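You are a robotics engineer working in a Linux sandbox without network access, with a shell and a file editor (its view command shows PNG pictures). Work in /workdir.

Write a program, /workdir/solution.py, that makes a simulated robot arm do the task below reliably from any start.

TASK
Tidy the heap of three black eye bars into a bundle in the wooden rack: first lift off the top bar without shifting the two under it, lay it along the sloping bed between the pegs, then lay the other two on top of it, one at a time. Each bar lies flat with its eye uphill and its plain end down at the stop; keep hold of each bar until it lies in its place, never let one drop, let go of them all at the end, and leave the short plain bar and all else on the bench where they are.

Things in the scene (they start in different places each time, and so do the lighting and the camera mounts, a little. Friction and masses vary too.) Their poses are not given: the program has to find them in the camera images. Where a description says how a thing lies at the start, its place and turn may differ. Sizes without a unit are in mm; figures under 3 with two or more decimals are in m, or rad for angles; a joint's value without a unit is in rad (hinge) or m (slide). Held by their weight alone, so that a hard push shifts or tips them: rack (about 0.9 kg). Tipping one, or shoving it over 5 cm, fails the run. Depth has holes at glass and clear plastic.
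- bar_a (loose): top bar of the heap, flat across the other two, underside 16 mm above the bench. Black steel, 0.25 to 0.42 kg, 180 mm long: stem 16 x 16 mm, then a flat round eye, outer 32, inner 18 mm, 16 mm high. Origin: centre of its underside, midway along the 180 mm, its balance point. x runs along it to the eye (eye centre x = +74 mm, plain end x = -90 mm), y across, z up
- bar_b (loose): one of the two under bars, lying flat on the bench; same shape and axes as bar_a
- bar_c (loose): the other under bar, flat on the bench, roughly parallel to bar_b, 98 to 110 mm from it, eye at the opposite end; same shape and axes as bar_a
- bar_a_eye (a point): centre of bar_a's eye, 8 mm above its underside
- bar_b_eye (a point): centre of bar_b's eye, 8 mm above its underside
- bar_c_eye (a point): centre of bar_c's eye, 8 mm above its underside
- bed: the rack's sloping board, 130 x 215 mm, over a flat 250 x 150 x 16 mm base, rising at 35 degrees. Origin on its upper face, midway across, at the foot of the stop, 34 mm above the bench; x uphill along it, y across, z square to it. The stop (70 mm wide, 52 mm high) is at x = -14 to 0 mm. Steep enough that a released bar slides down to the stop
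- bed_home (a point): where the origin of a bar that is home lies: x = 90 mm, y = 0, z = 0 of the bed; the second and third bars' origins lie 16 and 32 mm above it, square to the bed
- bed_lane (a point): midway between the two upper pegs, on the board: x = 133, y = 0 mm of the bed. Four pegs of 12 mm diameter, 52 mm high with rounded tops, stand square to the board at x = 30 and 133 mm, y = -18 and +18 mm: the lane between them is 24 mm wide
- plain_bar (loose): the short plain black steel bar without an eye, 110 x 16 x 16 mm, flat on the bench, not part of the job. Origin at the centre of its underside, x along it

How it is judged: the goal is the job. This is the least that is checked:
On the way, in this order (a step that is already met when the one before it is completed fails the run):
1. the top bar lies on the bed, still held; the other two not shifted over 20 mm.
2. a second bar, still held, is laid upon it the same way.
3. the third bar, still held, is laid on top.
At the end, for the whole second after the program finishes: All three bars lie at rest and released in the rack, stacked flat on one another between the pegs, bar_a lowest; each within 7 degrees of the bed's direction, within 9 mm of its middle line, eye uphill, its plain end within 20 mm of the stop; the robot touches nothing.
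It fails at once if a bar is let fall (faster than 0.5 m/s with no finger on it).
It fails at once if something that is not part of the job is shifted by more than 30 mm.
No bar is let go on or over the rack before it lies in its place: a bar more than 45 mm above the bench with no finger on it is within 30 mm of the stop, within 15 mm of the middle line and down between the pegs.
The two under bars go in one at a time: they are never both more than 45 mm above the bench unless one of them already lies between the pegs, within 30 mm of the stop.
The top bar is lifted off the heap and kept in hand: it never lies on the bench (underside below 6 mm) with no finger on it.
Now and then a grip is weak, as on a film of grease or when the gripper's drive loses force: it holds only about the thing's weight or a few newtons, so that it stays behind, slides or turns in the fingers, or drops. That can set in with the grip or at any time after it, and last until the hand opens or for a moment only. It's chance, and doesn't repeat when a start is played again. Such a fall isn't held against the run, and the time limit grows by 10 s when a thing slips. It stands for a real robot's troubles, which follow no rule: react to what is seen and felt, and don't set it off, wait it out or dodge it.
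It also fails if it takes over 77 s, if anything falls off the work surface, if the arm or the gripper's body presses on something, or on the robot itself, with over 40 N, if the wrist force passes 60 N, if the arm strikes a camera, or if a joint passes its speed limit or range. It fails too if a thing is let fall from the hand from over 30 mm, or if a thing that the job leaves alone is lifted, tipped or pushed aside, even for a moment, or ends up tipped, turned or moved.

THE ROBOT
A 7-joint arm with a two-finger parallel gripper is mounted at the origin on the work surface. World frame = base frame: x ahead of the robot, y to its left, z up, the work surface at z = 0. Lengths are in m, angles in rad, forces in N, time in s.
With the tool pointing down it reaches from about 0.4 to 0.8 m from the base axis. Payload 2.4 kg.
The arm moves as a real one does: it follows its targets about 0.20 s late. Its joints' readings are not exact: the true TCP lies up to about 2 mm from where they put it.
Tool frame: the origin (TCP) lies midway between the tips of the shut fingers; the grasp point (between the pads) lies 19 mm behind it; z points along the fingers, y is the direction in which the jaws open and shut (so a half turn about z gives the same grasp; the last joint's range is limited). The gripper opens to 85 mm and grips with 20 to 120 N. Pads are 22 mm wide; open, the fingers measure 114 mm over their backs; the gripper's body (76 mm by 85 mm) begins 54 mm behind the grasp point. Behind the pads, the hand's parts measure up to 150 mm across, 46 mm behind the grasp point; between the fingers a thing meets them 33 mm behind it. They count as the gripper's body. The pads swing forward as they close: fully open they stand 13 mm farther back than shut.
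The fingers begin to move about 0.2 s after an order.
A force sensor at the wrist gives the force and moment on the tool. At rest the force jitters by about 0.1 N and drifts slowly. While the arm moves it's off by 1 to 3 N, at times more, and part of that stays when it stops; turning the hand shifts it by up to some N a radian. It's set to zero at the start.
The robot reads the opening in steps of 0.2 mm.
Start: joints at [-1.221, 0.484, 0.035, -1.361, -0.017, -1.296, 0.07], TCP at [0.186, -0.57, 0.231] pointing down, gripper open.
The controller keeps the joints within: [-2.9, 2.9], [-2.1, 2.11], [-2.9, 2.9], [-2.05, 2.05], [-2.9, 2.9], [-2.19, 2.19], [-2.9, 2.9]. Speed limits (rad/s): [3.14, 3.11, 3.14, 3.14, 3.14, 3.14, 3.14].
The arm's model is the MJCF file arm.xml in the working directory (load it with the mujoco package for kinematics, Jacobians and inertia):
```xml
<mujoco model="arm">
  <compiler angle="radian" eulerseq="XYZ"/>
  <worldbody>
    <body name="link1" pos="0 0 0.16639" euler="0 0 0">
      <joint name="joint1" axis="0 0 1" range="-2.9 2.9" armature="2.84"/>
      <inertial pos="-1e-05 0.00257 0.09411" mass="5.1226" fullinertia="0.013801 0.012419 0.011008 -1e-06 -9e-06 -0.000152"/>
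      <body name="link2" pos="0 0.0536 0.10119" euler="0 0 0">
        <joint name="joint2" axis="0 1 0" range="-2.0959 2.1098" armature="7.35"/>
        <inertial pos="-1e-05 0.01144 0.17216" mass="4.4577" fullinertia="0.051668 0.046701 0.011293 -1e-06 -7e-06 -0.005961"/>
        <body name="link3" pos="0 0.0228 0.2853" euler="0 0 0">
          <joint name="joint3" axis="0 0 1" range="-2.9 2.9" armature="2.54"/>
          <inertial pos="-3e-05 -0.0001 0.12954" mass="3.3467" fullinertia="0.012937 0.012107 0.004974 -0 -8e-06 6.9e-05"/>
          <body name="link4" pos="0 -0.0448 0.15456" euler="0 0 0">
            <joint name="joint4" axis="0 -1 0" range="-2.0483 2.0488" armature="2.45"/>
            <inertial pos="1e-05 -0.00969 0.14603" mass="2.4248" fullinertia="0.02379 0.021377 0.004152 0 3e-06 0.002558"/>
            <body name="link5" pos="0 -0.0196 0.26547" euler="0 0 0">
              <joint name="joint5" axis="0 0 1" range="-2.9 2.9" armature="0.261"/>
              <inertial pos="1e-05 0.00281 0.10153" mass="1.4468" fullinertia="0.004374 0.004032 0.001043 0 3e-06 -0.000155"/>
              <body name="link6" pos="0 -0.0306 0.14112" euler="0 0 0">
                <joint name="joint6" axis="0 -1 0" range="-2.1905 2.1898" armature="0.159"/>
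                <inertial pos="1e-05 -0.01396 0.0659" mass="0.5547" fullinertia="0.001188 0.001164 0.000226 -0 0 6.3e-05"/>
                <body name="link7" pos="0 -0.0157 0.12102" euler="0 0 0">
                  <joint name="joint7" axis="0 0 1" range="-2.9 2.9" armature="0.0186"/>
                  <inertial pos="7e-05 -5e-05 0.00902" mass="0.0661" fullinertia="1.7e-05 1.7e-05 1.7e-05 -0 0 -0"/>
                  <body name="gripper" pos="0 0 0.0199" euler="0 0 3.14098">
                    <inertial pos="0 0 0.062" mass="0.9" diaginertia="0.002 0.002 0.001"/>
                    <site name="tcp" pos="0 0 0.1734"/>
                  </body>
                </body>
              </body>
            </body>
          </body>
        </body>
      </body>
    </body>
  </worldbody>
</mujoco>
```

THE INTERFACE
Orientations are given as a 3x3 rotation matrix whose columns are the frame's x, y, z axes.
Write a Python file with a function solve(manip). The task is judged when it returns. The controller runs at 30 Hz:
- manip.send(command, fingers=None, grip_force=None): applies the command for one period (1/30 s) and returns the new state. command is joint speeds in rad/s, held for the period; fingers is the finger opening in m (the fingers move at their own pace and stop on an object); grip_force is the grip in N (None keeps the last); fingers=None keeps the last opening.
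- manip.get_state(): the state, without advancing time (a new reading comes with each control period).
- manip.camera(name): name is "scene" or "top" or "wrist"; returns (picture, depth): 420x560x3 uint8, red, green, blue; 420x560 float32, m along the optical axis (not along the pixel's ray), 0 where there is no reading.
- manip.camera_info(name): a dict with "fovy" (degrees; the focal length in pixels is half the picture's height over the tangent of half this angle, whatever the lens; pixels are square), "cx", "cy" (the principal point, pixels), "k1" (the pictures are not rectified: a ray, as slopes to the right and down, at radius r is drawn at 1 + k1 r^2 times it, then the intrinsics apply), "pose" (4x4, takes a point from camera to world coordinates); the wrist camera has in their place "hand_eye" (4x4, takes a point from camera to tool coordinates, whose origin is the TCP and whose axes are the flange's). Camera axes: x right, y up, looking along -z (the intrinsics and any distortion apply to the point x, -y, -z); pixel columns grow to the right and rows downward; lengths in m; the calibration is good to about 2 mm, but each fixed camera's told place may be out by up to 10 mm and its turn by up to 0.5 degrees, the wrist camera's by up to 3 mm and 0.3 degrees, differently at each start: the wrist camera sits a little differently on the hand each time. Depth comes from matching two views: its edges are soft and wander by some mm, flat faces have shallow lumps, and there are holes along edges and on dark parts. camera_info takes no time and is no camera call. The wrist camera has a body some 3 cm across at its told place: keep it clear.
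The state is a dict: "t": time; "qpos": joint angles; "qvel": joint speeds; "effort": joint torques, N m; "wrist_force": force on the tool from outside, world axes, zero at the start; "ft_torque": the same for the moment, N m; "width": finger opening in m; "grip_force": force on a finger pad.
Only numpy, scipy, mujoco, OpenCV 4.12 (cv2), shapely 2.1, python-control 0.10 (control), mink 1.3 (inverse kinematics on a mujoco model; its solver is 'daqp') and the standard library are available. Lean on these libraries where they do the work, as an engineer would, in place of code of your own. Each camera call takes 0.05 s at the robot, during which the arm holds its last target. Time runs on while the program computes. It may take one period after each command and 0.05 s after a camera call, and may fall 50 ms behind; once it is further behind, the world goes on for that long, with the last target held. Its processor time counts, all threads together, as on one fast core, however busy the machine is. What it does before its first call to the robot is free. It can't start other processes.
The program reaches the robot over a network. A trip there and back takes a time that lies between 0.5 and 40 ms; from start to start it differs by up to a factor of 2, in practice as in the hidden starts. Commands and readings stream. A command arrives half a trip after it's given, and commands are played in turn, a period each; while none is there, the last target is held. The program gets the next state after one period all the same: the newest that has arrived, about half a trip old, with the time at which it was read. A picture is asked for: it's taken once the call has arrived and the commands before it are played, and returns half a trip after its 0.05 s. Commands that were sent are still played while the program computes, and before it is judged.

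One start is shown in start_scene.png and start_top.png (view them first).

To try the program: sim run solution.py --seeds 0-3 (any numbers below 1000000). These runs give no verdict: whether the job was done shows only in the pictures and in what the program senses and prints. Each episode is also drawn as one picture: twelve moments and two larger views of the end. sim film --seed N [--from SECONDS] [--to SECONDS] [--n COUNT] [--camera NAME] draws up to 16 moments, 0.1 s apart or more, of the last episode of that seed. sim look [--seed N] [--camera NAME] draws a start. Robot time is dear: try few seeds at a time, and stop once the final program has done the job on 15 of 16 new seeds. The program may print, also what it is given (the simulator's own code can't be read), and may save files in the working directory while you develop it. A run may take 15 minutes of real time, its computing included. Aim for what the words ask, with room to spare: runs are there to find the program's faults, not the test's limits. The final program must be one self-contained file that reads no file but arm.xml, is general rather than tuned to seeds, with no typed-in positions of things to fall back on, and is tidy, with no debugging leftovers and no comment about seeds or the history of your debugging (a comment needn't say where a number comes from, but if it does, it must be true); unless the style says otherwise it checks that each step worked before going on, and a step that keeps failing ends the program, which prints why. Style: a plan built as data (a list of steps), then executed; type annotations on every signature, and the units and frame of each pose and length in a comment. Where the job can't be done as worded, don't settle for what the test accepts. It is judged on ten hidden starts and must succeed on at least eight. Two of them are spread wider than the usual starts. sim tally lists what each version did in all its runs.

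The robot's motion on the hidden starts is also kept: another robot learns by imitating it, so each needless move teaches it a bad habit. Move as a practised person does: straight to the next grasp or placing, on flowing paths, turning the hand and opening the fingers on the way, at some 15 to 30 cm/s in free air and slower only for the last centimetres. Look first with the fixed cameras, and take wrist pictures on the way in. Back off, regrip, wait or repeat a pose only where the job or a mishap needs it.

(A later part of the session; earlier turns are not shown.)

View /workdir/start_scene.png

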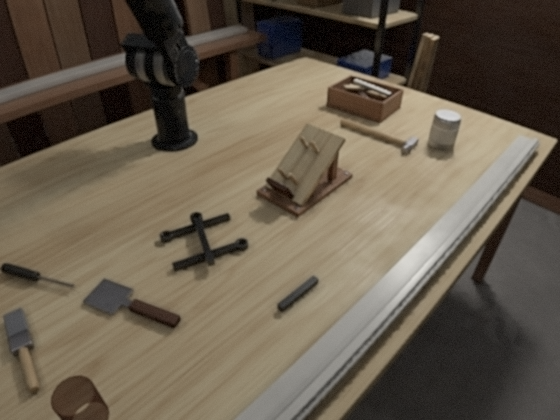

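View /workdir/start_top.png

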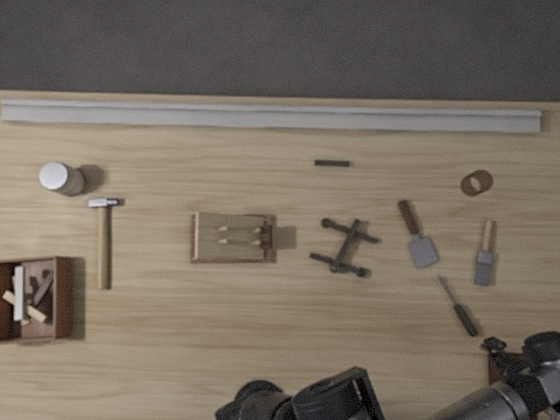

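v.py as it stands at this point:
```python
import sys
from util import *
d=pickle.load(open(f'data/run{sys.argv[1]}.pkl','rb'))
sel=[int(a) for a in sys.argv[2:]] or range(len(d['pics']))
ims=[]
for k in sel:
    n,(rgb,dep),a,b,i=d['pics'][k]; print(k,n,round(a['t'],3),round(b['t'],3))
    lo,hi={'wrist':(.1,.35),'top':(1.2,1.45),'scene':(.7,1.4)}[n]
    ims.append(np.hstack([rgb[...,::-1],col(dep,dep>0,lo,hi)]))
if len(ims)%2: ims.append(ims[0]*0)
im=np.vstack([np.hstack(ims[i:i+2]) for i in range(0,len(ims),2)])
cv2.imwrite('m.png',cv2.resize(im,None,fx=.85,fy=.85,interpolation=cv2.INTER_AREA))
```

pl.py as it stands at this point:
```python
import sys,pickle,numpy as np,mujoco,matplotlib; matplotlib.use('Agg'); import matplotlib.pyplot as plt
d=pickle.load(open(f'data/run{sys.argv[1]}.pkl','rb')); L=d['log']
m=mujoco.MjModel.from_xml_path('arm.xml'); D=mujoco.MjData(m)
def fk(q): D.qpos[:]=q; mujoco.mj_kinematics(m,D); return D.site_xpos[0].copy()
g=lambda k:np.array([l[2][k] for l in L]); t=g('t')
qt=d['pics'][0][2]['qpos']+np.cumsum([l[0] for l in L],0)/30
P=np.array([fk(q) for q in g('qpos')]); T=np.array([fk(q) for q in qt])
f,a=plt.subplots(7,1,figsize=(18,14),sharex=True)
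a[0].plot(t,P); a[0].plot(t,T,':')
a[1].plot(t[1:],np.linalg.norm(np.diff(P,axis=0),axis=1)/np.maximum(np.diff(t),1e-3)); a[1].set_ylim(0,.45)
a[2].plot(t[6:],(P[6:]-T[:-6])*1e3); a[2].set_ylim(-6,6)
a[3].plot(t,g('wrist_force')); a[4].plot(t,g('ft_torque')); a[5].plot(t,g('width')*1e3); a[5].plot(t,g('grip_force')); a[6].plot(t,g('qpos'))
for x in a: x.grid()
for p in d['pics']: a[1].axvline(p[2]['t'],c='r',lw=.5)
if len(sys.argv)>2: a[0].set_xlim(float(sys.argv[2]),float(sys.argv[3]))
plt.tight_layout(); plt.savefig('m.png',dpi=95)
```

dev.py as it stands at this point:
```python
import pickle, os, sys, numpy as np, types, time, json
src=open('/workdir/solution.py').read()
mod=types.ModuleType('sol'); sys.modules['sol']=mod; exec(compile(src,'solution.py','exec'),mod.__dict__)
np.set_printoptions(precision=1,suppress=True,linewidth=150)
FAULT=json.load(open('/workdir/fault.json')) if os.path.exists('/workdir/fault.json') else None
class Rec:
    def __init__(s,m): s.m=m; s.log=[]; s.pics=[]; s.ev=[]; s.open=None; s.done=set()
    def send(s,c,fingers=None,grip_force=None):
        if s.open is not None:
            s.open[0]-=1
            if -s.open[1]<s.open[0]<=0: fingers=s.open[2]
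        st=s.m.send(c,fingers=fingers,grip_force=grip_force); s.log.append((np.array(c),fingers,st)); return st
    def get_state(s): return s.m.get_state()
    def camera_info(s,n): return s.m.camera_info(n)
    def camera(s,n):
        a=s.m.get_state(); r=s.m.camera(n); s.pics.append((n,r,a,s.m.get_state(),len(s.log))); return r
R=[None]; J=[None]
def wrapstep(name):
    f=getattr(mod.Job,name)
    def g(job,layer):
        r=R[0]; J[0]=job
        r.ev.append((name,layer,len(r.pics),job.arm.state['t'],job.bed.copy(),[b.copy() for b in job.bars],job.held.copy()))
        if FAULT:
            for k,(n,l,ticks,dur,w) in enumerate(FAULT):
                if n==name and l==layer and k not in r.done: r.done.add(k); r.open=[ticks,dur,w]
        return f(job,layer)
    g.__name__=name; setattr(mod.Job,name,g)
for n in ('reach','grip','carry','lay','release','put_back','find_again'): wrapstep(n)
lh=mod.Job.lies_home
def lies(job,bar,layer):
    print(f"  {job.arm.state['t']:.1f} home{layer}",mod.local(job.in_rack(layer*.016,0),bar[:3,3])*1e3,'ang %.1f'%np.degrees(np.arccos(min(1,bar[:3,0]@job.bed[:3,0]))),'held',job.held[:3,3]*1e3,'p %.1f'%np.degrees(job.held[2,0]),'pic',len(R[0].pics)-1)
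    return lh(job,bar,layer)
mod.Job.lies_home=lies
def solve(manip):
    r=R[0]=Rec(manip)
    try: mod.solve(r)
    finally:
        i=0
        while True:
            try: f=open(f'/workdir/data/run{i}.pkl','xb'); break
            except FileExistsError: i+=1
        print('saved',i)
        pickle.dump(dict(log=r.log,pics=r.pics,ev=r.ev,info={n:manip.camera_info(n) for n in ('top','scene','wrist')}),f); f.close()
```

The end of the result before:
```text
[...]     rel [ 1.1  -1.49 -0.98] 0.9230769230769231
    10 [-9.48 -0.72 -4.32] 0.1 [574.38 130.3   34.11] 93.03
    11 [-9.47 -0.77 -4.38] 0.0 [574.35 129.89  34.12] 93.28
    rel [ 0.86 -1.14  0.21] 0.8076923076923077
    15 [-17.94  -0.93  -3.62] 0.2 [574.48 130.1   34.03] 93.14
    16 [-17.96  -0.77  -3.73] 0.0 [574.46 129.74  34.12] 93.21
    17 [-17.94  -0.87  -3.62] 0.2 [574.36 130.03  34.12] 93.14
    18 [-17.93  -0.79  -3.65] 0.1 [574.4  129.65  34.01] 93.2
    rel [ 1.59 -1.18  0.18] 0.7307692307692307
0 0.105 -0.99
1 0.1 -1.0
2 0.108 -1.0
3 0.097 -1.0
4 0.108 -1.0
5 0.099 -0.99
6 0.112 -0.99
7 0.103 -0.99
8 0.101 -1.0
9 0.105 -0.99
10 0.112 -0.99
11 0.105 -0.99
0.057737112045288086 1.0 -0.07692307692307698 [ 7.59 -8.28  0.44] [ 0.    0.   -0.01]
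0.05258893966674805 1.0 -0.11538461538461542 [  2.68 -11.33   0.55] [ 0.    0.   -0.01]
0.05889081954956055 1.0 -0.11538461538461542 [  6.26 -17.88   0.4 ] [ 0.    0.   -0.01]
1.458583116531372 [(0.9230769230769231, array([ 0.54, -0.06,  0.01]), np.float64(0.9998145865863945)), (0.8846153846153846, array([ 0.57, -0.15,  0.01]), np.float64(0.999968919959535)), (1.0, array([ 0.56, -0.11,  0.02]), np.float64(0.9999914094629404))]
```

```bash
cd /workdir; python - <<'E'
s=open('dev.py').read()
s=s.replace("        print('saved',i)","""        F=np.array([[l[2]['t'],l[2]['width'],l[2]['grip_force'],l[1]] for l in r.log])
        odd=[k for k in range(16,len(F)) if (F[k-16:k+1,3]==0).all() and (F[k,2]<50 or not .013<F[k,1]<.015)]
        print('saved',i,'odd grip',[(round(F[k,0],2),round(F[k,1]*1e3,1),round(F[k,2],1)) for k in odd[:4]+odd[4:][-1:]] if odd else '')""").replace("round(F[k,0],2),round(F[k,1]*1e3,1),round(F[k,2],1)","round(float(F[k,0]),2),round(float(F[k,1])*1e3,1),round(float(F[k,2]),1)")
open('dev.py','w').write(s)
E
sim run dev.py --seeds 4-11 | grep -v drawn
```

```text
seed 4: ran (34.05 s, 0.82 s of it while the program computed)
  peaks (forces smoothed over 0.04 s; joint_speed as a share of its limit): {'wrist_N': 14.71, 'joint_speed': 0.33}
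  printed:
      8.8 home0 [ 2.8 -0.8 -0.1] ang 0.1 held [ 2.3 -0.8  4.1] p 4.2 pic 3
      9.5 home0 [ 1.  -1.6 -0.4] ang 0.0 held [ 2.3 -0.8  4.1] p 4.2 pic 4
    13.8 s, bar 2, carry: the bar slipped out of the fingers.
      21.8 home1 [ 3.1 -0.6  0. ] ang 0.1 held [-1.2 -1.  -0.7] p 0.2 pic 9
      22.4 home1 [ 1.2 -1.2 -0.3] ang 0.0 held [-1.2 -1.  -0.7] p 0.2 pic 10
      31.5 home2 [ 3.  -0.7 -0.1] ang 0.1 held [-3.  -1.  -0.5] p 0.3 pic 13
      32.2 home2 [ 0.6 -1.4 -0. ] ang 0.0 held [-3.  -1.  -0.5] p 0.3 pic 14
    The three bars lie stacked in the rack.
    saved 7 odd grip [(13.47, 15.2, 19.1), (13.51, 15.7, 10.4), (13.54, 15.5, 8.5), (13.57, 15.5, 3.7), (13.84, 0.0, 0.0)]
seed 5: ran (27.14 s, 0.18 s of it while the program computed)
  peaks (forces smoothed over 0.04 s; joint_speed as a share of its limit): {'wrist_N': 16.08, 'joint_speed': 0.65}
  printed:
      8.0 home0 [ 3.2 -0.9  0.1] ang 0.2 held [-2.6 -0.2 -1.6] p 0.1 pic 3
      8.7 home0 [-0.  -1.5  0.2] ang 0.0 held [-2.6 -0.2 -1.6] p 0.1 pic 4
      16.2 home1 [ 3.1 -0.7  0. ] ang 0.1 held [-1.2 -0.2 -1.6] p -0.0 pic 7
      16.8 home1 [ 0.6 -1.8  0.1] ang 0.0 held [-1.2 -0.2 -1.6] p -0.0 pic 8
      24.7 home2 [ 2.6 -0.8  0.1] ang 0.1 held [ 0.2 -0.2 -1.6] p 0.4 pic 11
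      25.3 home2 [ 1.  -1.3  0.1] ang 0.0 held [ 0.2 -0.2 -1.6] p 0.4 pic 12
    The three bars lie stacked in the rack.
    saved 6 odd grip 
seed 6: ran (26.42 s, 0.19 s of it while the program computed)
  peaks (forces smoothed over 0.04 s; joint_speed as a share of its limit): {'wrist_N': 16.03, 'joint_speed': 0.61}
  printed:
      8.3 home0 [ 1.9 -0.4  0.3] ang 0.1 held [ 1.9  0.  -5.1] p -0.1 pic 3
      9.0 home0 [ 0.4 -0.7  0.2] ang 0.0 held [ 1.9  0.  -5.1] p -0.1 pic 4
      16.0 home1 [ 2.6 -0.9  0.2] ang 0.1 held [-0.  -0.  -4.9] p -0.1 pic 7
      16.7 home1 [ 0.7 -1.1  0.2] ang 0.0 held [-0.  -0.  -4.9] p -0.1 pic 8
      23.9 home2 [ 2.5 -0.8  0.2] ang 0.1 held [-2.3 -0.1 -5.1] p 0.3 pic 11
      24.6 home2 [ 0.6 -0.9  0.1] ang 0.0 held [-2.3 -0.1 -5.1] p 0.3 pic 12
    The three bars lie stacked in the rack.
    saved 5 odd grip 
seed 7: ran (39.76 s, 1.4 s of it while the program computed)
  peaks (forces smoothed over 0.04 s; joint_speed as a share of its limit): {'wrist_N': 40.78, 'joint_speed': 0.48}
  printed:
      7.7 home0 [ 2.7 -1.  -0.2] ang 0.1 held [ 0.1 -1.7 -4.2] p -0.1 pic 3
      8.4 home0 [ 0.5 -1.1 -0.4] ang 0.0 held [ 0.1 -1.7 -4.2] p -0.1 pic 4
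    14.0 s, bar 2, lay: the hand or the bar ran into something.
    While recovering, the hand or the bar ran into something.
    While recovering, the hand or the bar ran into something.
      26.2 home1 [ 2.5 -0.7 -0.1] ang 0.1 held [-1.3 -1.7 -4. ] p 0.1 pic 11
      26.9 home1 [ 0.5 -0.6 -0.3] ang 0.0 held [-1.3 -1.7 -4. ] p 0.1 pic 12
    30.3 s, bar 3, carry: the bar slipped out of the fingers.
      37.2 home2 [ 1.8 -0.7 -0.1] ang 0.1 held [ 1.3 -1.7 -4.1] p -0.1 pic 17
      37.9 home2 [ 0.6 -0.8 -0.2] ang 0.0 held [ 1.3 -1.7 -4.1] p -0.1 pic 18
    The three bars lie stacked in the rack.
    saved 8 odd grip [(13.24, 15.2, 26.1), (13.28, 13.8, 49.9), (29.92, 14.8, 39.6), (29.95, 14.8, 35.6), (30.28, 0.0, 0.0)]
seed 8: ran (27.32 s, 0.12 s of it while the program computed)
  peaks (forces smoothed over 0.04 s; joint_speed as a share of its limit): {'wrist_N': 15.84, 'joint_speed': 0.67}
  printed:
      7.9 home0 [ 2.3 -0.9  0.1] ang 0.2 held [-2.6 -1.9 -3.8] p 0.3 pic 3
      8.6 home0 [ 0.8 -1.4  0.1] ang 0.0 held [-2.6 -1.9 -3.8] p 0.3 pic 4
      16.3 home1 [ 2.2 -0.6 -0. ] ang 0.2 held [-1.3 -1.9 -3.9] p 0.3 pic 7
      17.0 home1 [ 0.8 -1.  -0.1] ang 0.0 held [-1.3 -1.9 -3.9] p 0.3 pic 8
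      24.8 home2 [ 2.3 -0.7 -0. ] ang 0.1 held [ 0.7 -1.8 -3.9] p 0.1 pic 11
      25.5 home2 [ 1.  -1.2  0. ] ang 0.0 held [ 0.7 -1.8 -3.9] p 0.1 pic 12
    The three bars lie stacked in the rack.
    saved 9 odd grip 
seed 9: ran (24.71 s, 0.22 s of it while the program computed)
  peaks (forces smoothed over 0.04 s; joint_speed as a share of its limit): {'wrist_N': 15.76, 'joint_speed': 0.64}
  printed:
      8.2 home0 [ 2.3 -0.5 -0.3] ang 0.1 held [-2.   0.4 -4.3] p 0.4 pic 3
      8.9 home0 [ 0.5 -1.  -0.3] ang 0.0 held [-2.   0.4 -4.3] p 0.4 pic 4
      14.5 home1 [ 2.3 -0.4 -0.3] ang 0.1 held [-1.3  0.4 -4.2] p 0.2 pic 7
      15.2 home1 [ 0.6 -0.5 -0.3] ang 0.0 held [-1.3  0.4 -4.2] p 0.2 pic 8
      22.2 home2 [ 2.3 -0.6 -0.3] ang 0.1 held [-2.7  0.3 -4.3] p 0.1 pic 11
      22.9 home2 [ 0.5 -1.3 -0.3] ang 0.0 held [-2.7  0.3 -4.3] p 0.1 pic 12
    The three bars lie stacked in the rack.
    saved 10 odd grip 
seed 10: ran (34.62 s, 0.86 s of it while the program computed)
  peaks (forces smoothed over 0.04 s; joint_speed as a share of its limit): {'wrist_N': 20.98, 'joint_speed': 0.62}
  printed:
    4.7 s, bar 1, carry: the bar slipped out of the fingers.
    8.6 s, bar 1, carry: the bar slipped out of the fingers.
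      16.0 home0 [ 2.7 -1.   0.2] ang 0.2 held [-2.6 -2.6 -1.5] p 0.3 pic 7
      16.7 home0 [ 0.3 -1.6  0.1] ang 0.0 held [-2.6 -2.6 -1.5] p 0.3 pic 8
      24.2 home1 [ 3.  -0.5  0.3] ang 0.1 held [ 0.2 -2.6 -1.5] p 0.3 pic 11
      24.9 home1 [ 1.1 -1.3  0.1] ang 0.0 held [ 0.2 -2.6 -1.5] p 0.3 pic 12
      32.1 home2 [ 2.8 -0.4  0.3] ang 0.1 held [ 0.9 -2.7 -1.4] p 0.0 pic 15
      32.8 home2 [ 1.3 -0.7  0.2] ang 0.0 held [ 0.9 -2.7 -1.4] p 0.0 pic 16
    The three bars lie stacked in the rack.
    saved 12 odd grip [(4.33, 14.8, 39.6), (4.36, 14.8, 36.3), (4.39, 14.8, 34.2), (4.42, 14.8, 29.9), (8.63, 0.0, 0.0)]
seed 11: ran (24.66 s, 0.23 s of it while the program computed)
  peaks (forces smoothed over 0.04 s; joint_speed as a share of its limit): {'wrist_N': 17.03, 'joint_speed': 0.64}
  printed:
      7.6 home0 [ 2.1 -0.7  0.3] ang 0.1 held [-0.6 -0.  -2.1] p 0.2 pic 3
      8.3 home0 [ 1.1 -0.8 -0. ] ang 0.0 held [-0.6 -0.  -2.1] p 0.2 pic 4
      14.8 home1 [ 2.7 -0.8  0.9] ang 0.1 held [-0.5 -0.  -2. ] p 0.1 pic 7
      15.5 home1 [ 0.3 -0.6  0.8] ang 0.0 held [-0.5 -0.  -2. ] p 0.1 pic 8
      22.2 home2 [ 2.5 -0.8  0.2] ang 0.2 held [-2.6 -0.1 -2. ] p 0.3 pic 11
      22.9 home2 [ 0.9 -1.7  0.2] ang 0.0 held [-2.6 -0.1 -2. ] p 0.3 pic 12
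    The three bars lie stacked in the rack.
    saved 11 odd grip 
8 run
```

```bash
cd /workdir; python v.py 8 5 6 7 8 9 10; cp m.png m2.png; python pl.py 8 11 33; sim film --seed 7 --from 12.8 --to 21.8 --n 16
```

View /workdir/m2.png

View /workdir/m.png

```text
5 wrist 9.942 9.992
6 wrist 13.092 13.142
7 wrist 15.242 15.292
8 wrist 20.292 20.35
9 wrist 21.467 21.517
10 wrist 24.55 24.6
picture: /workdir/pics/part_0_7.png
```

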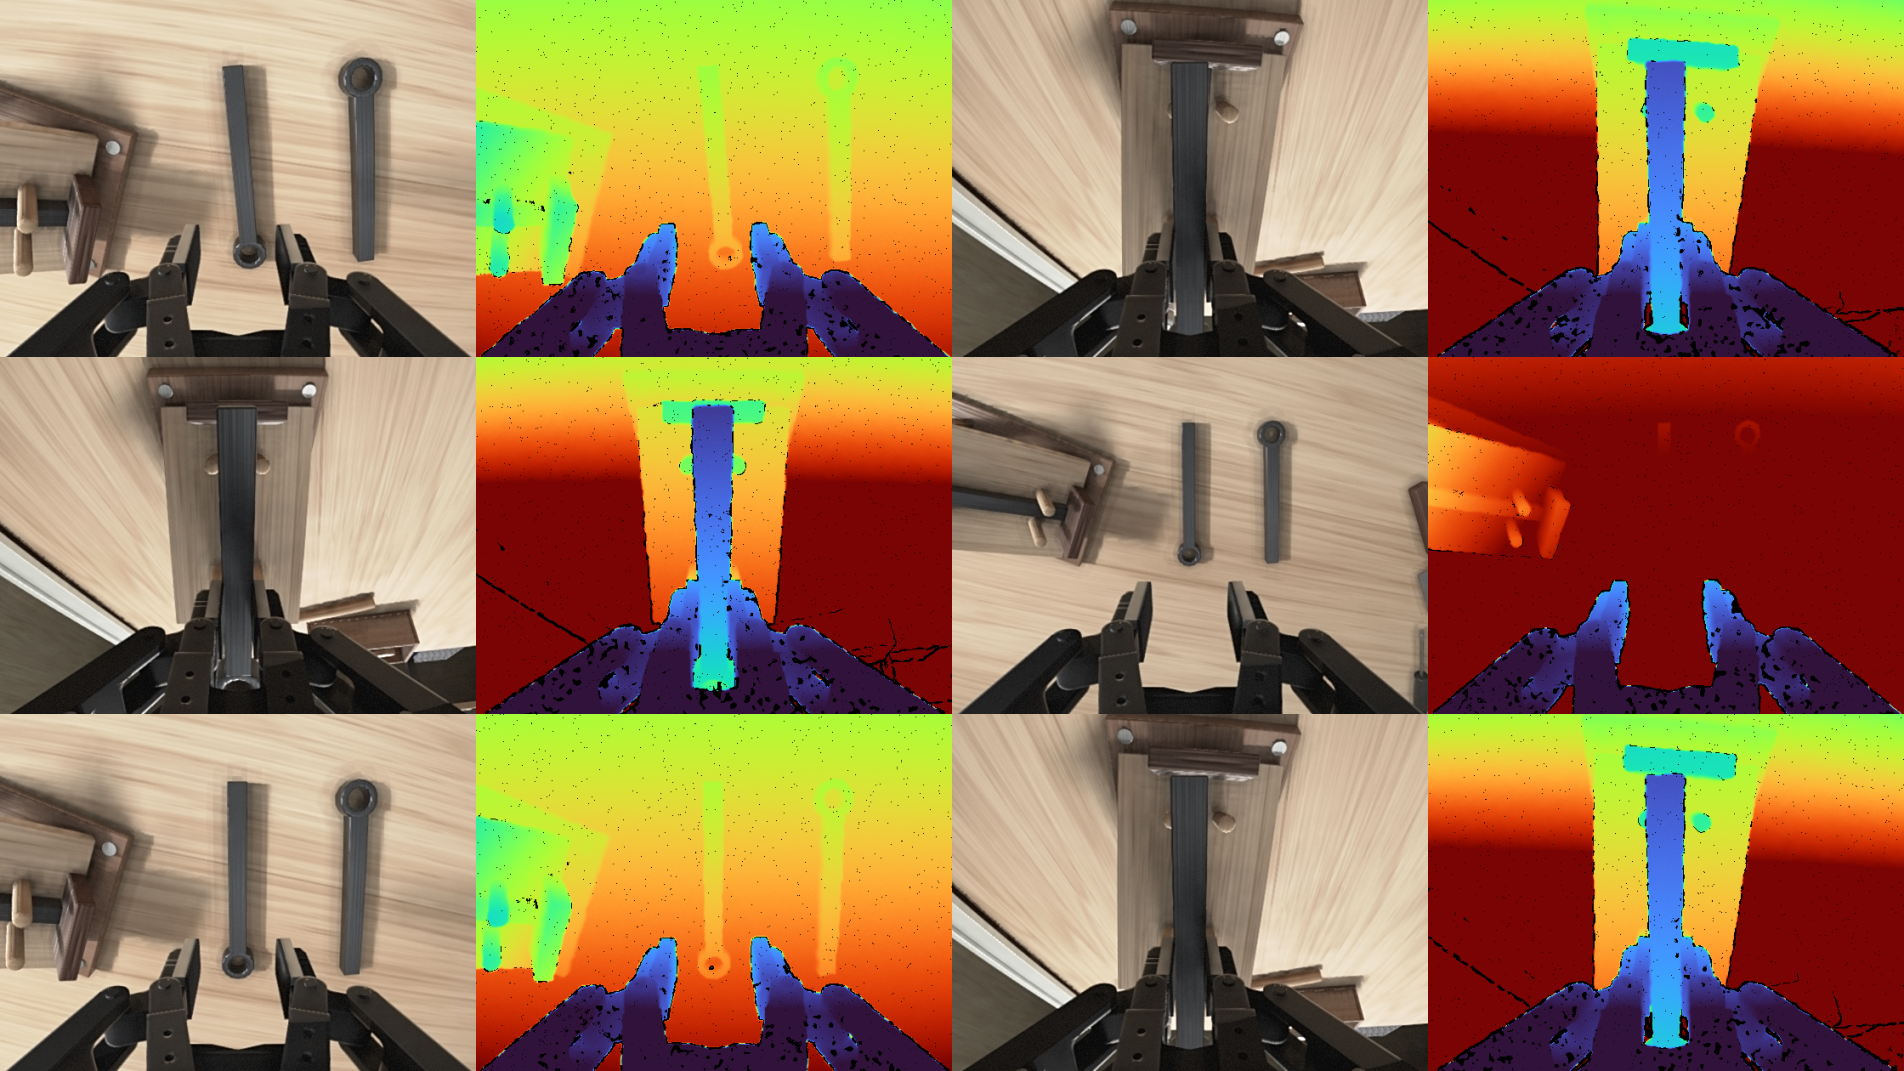

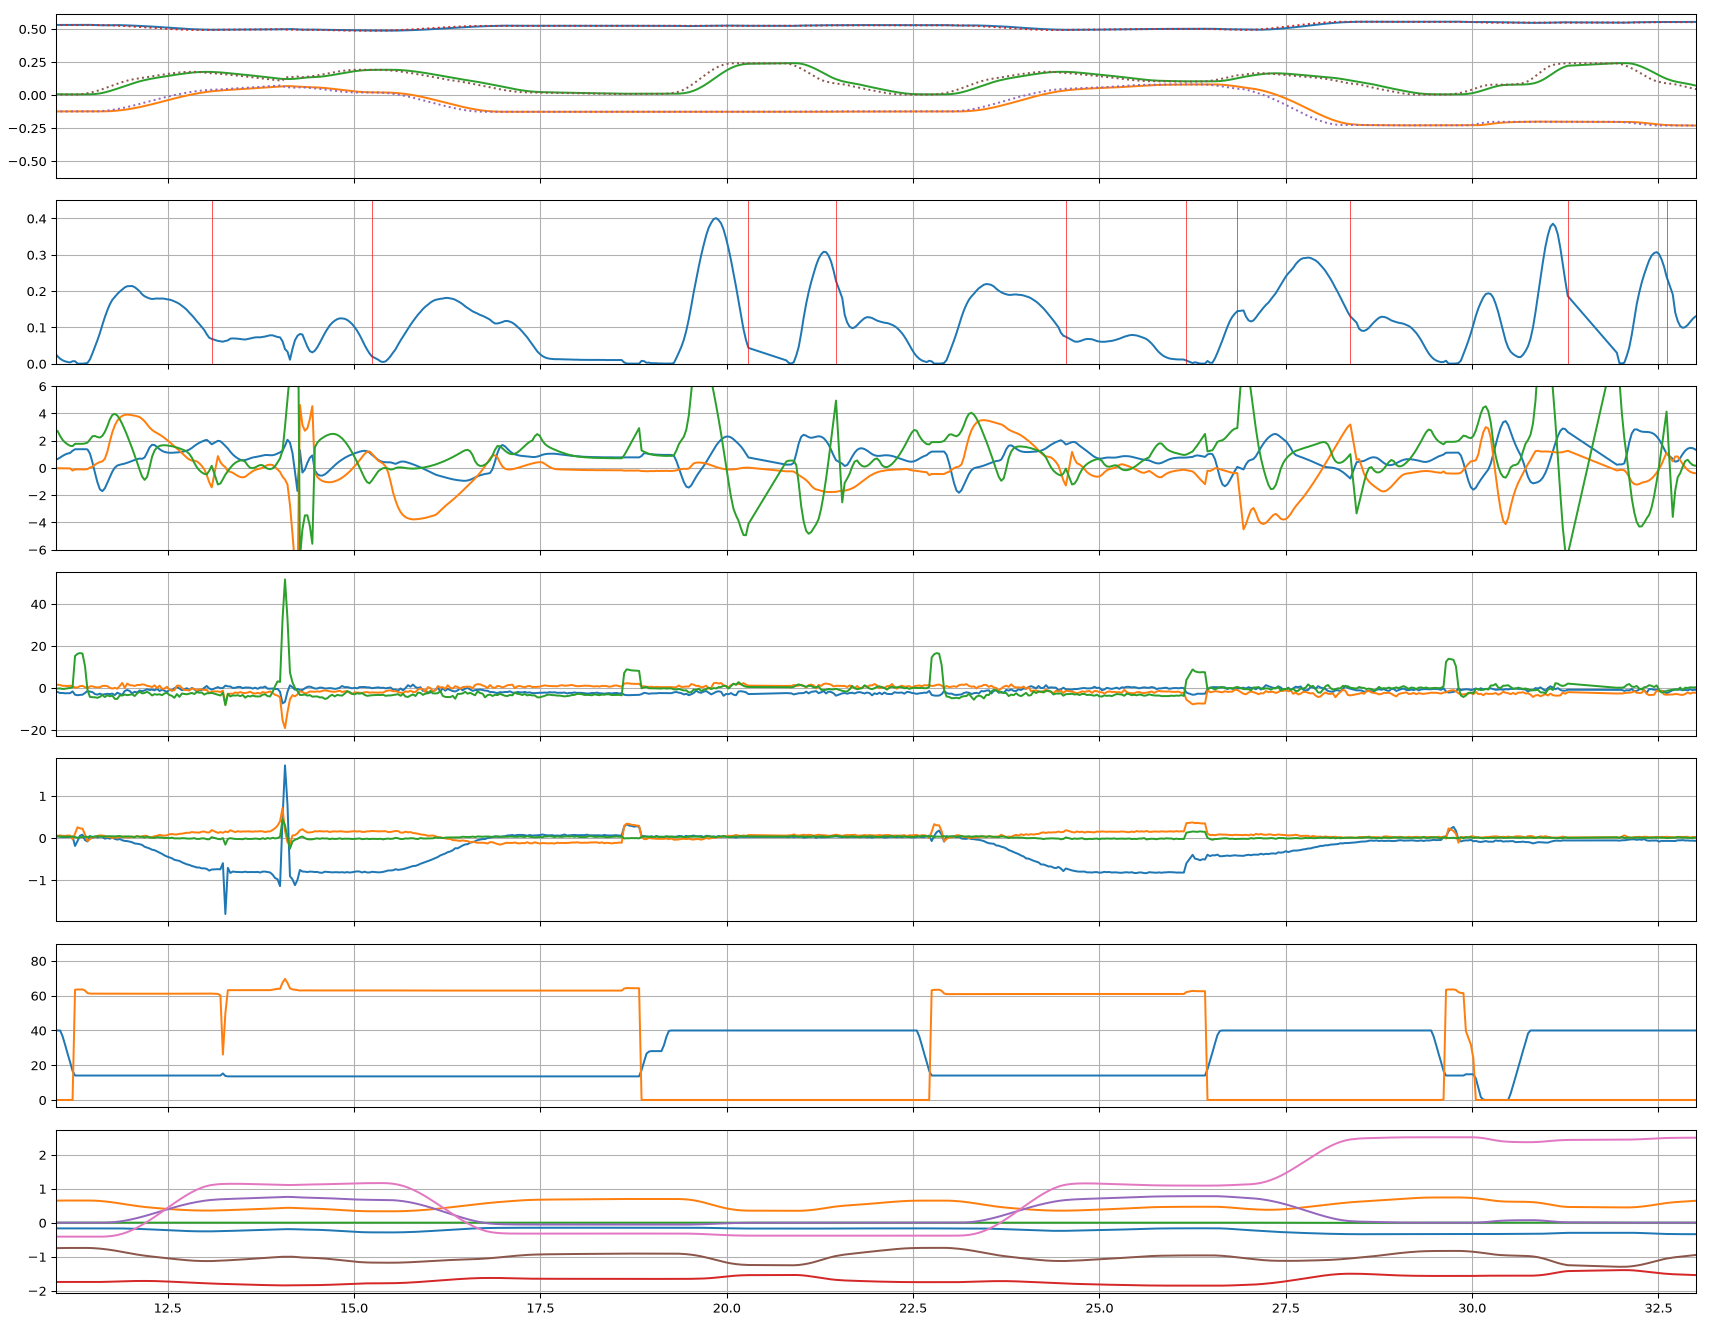

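```bash
cd /workdir; python - <<'E'
import pickle,numpy as np
np.set_printoptions(precision=2,suppress=True,linewidth=200)
for i,a,b in ((7,4.3,9),(7,13.2,13.9),(8,13.1,13.4),(8,13.85,14.3),(12,8.0,8.7)):
    d=pickle.load(open(f'data/run{i}.pkl','rb')); print(i); last=None
    for c,f,s in d['log']:
        if a<s['t']<b and (last is None or abs(s['grip_force']-last)>.4 or b-a<1): print('  %.2f w%.1f g%.1f'%(s['t'],s['width']*1e3,s['grip_force']),s['wrist_force'],s['ft_torque']); last=s['grip_force']
E
```

```text
7
  4.31 w14.0 g61.4 [-0.62  1.46 -5.28] [ 0.05  0.04 -0.01]
  4.67 w14.0 g60.6 [ 0.94  1.99 -3.4 ] [ 0.    0.01 -0.02]
  4.71 w14.0 g58.4 [ 0.59  1.34 -3.29] [-0.    0.   -0.02]
  4.74 w14.0 g54.3 [ 0.58  1.15 -2.42] [ 0.    0.02 -0.01]
  4.78 w13.6 g62.8 [-0.12  1.22 -2.9 ] [-0.13  0.14  0.01]
  8.72 w13.6 g63.7 [-4.11 -3.21  3.76] [-0.52  0.57  0.32]
7
  13.21 w14.0 g63.1 [ 1.79 -0.4  13.39] [-0.17  0.09  0.01]
  13.24 w14.0 g63.4 [ 1.79  1.42 15.68] [0.39 0.09 0.  ]
  13.28 w14.0 g63.4 [ 2.23  2.3  15.88] [0.58 0.01 0.02]
  13.31 w14.0 g63.4 [ 2.09  1.81 15.63] [0.45 0.03 0.03]
  13.34 w14.0 g62.8 [ 2.46  0.94 10.6 ] [ 0.28 -0.05  0.02]
  13.38 w14.0 g61.5 [ 3.72 -0.14  0.46] [ 0.07 -0.25  0.01]
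  13.41 w14.0 g61.0 [ 2.7  -0.73 -3.73] [-0.07 -0.1   0.02]
  13.44 w14.0 g60.2 [ 3.19 -0.49 -3.45] [-0.02 -0.13  0.02]
  13.47 w15.2 g19.1 [ 3.05 -0.95 -1.54] [-0.04 -0.12  0.02]
  13.51 w15.7 g10.4 [ 1.88 -1.71 -1.6 ] [-0.17 -0.05  0.03]
  13.54 w15.5 g8.5 [ 2.58 -1.63 -2.08] [-0.14 -0.04  0.03]
  13.57 w15.5 g3.7 [ 2.18 -0.61 -1.32] [-0.06 -0.06  0.02]
  13.61 w11.6 g0.0 [ 2.72 -0.09 -1.45] [-0.01 -0.1   0.02]
  13.64 w6.0 g0.0 [ 1.88 -0.23 -0.53] [-0.03 -0.08  0.01]
  13.68 w1.2 g0.0 [ 1.57 -0.28  0.07] [-0.06 -0.06  0.02]
  13.71 w0.0 g0.0 [ 2.04 -1.16 -0.43] [-0.06 -0.08  0.02]
  13.74 w0.0 g0.0 [ 1.89 -2.08 -0.12] [-0.06 -0.08  0.03]
  13.78 w0.0 g0.0 [ 1.8  -1.48 -0.3 ] [-0.05 -0.07  0.02]
  13.81 w0.0 g0.0 [ 3.04 -1.91  0.06] [-0.05 -0.08  0.03]
  13.84 w0.0 g0.0 [ 3.29 -1.09  0.85] [-0.02 -0.07  0.02]
  13.88 w0.0 g0.0 [ 2.14 -0.61 -0.3 ] [-0.02 -0.06  0.02]
8
  13.18 w14.0 g61.0 [ 0.39 -1.67 -3.28] [-0.74  0.12 -0.02]
  13.21 w14.0 g60.1 [-0.14 -1.99 -3.62] [-0.74  0.14 -0.03]
  13.24 w15.2 g26.1 [-0.05 -1.3  -2.26] [-0.6   0.12 -0.  ]
  13.28 w13.8 g49.9 [ 1.08 -7.75 -8.26] [-1.8   0.15 -0.16]
  13.31 w13.6 g63.1 [ 0.75 -2.82 -2.83] [-0.71  0.14 -0.02]
  13.34 w13.6 g63.1 [ 0.66 -2.76 -4.07] [-0.83  0.18 -0.  ]
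  13.38 w13.6 g63.1 [-0.04 -2.8  -3.56] [-0.8   0.16 -0.02]
8
  13.88 w13.6 g63.1 [-0.38 -1.65 -4.08] [-0.82  0.16 -0.02]
  13.91 w13.6 g63.4 [-0.27 -2.38 -1.91] [-0.87  0.19  0.01]
  13.94 w13.6 g63.7 [-0.55 -3.31  0.81] [-0.95  0.23 -0.01]
  13.97 w13.6 g63.9 [-0.45 -3.64  3.11] [-0.98  0.29 -0.  ]
  14.01 w13.6 g63.9 [-1.83 -4.54  2.82] [-1.14  0.39  0.03]
  14.04 w13.6 g67.4 [ -7.37 -15.33  32.59] [0.46 0.71 0.44]
  14.07 w13.6 g69.6 [ -6.59 -19.12  51.58] [1.72 0.17 0.3 ]
  14.11 w13.6 g67.3 [ -1.84 -11.62  32.74] [ 0.79 -0.1   0.03]
  14.14 w13.6 g64.2 [ 1.23 -5.41  7.29] [-0.91 -0.15 -0.25]
  14.18 w13.6 g63.6 [ 0.34 -3.48  2.67] [-0.98  0.06 -0.09]
  14.21 w13.6 g63.4 [-0.85 -4.    0.  ] [-1.12  0.07 -0.04]
  14.24 w13.6 g63.1 [-0.44 -3.11 -1.48] [-1.    0.11 -0.02]
  14.28 w13.6 g62.9 [-1.08 -1.61 -3.37] [-0.76  0.18  0.02]
12
  8.03 w14.0 g63.1 [-0.65 -1.79 14.54] [0.05 0.23 0.03]
  8.07 w14.0 g63.3 [-0.46 -1.12 15.55] [0.22 0.19 0.03]
  8.10 w14.0 g63.3 [-0.38 -0.73 15.92] [0.28 0.19 0.04]
  8.13 w14.0 g62.8 [-0.06 -1.15 11.17] [0.18 0.11 0.04]
  8.17 w14.0 g61.3 [ 1.21 -2.2  -0.86] [-0.04 -0.07  0.04]
  8.20 w14.0 g61.0 [ 0.63 -1.52 -3.12] [ 0.04 -0.    0.07]
  8.23 w15.2 g27.4 [-0.3  -1.33 -2.66] [0.04 0.04 0.06]
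  8.27 w15.2 g19.9 [ 0.82 -1.03 -2.28] [ 0.06 -0.    0.06]
  8.30 w15.2 g17.6 [ 0.52 -1.93 -1.44] [0.   0.02 0.06]
  8.33 w15.2 g14.4 [-0.13 -1.84 -1.78] [-0.    0.02  0.06]
  8.37 w15.2 g5.8 [-0.23 -0.96 -1.08] [0.08 0.03 0.04]
  8.40 w10.4 g0.0 [-0.37 -1.44 -0.35] [0.02 0.01 0.05]
  8.43 w5.1 g0.0 [ 0.32 -2.26  0.09] [0.02 0.03 0.06]
  8.47 w0.7 g0.0 [ 0.87 -2.04  0.06] [0.01 0.01 0.05]
  8.50 w0.0 g0.0 [ 1.4  -2.89 -0.42] [0.03 0.   0.04]
  8.53 w0.0 g0.0 [ 0.07 -1.91 -0.2 ] [0.01 0.02 0.05]
  8.57 w0.0 g0.0 [ 0.43 -2.69  0.08] [0.03 0.03 0.08]
  8.60 w0.0 g0.0 [-0.12 -1.95  1.49] [0.03 0.01 0.05]
  8.63 w0.0 g0.0 [-0.47 -1.57  1.42] [0.04 0.01 0.07]
  8.67 w0.0 g0.0 [ 0.19 -2.14  1.17] [0.03 0.02 0.05]
```

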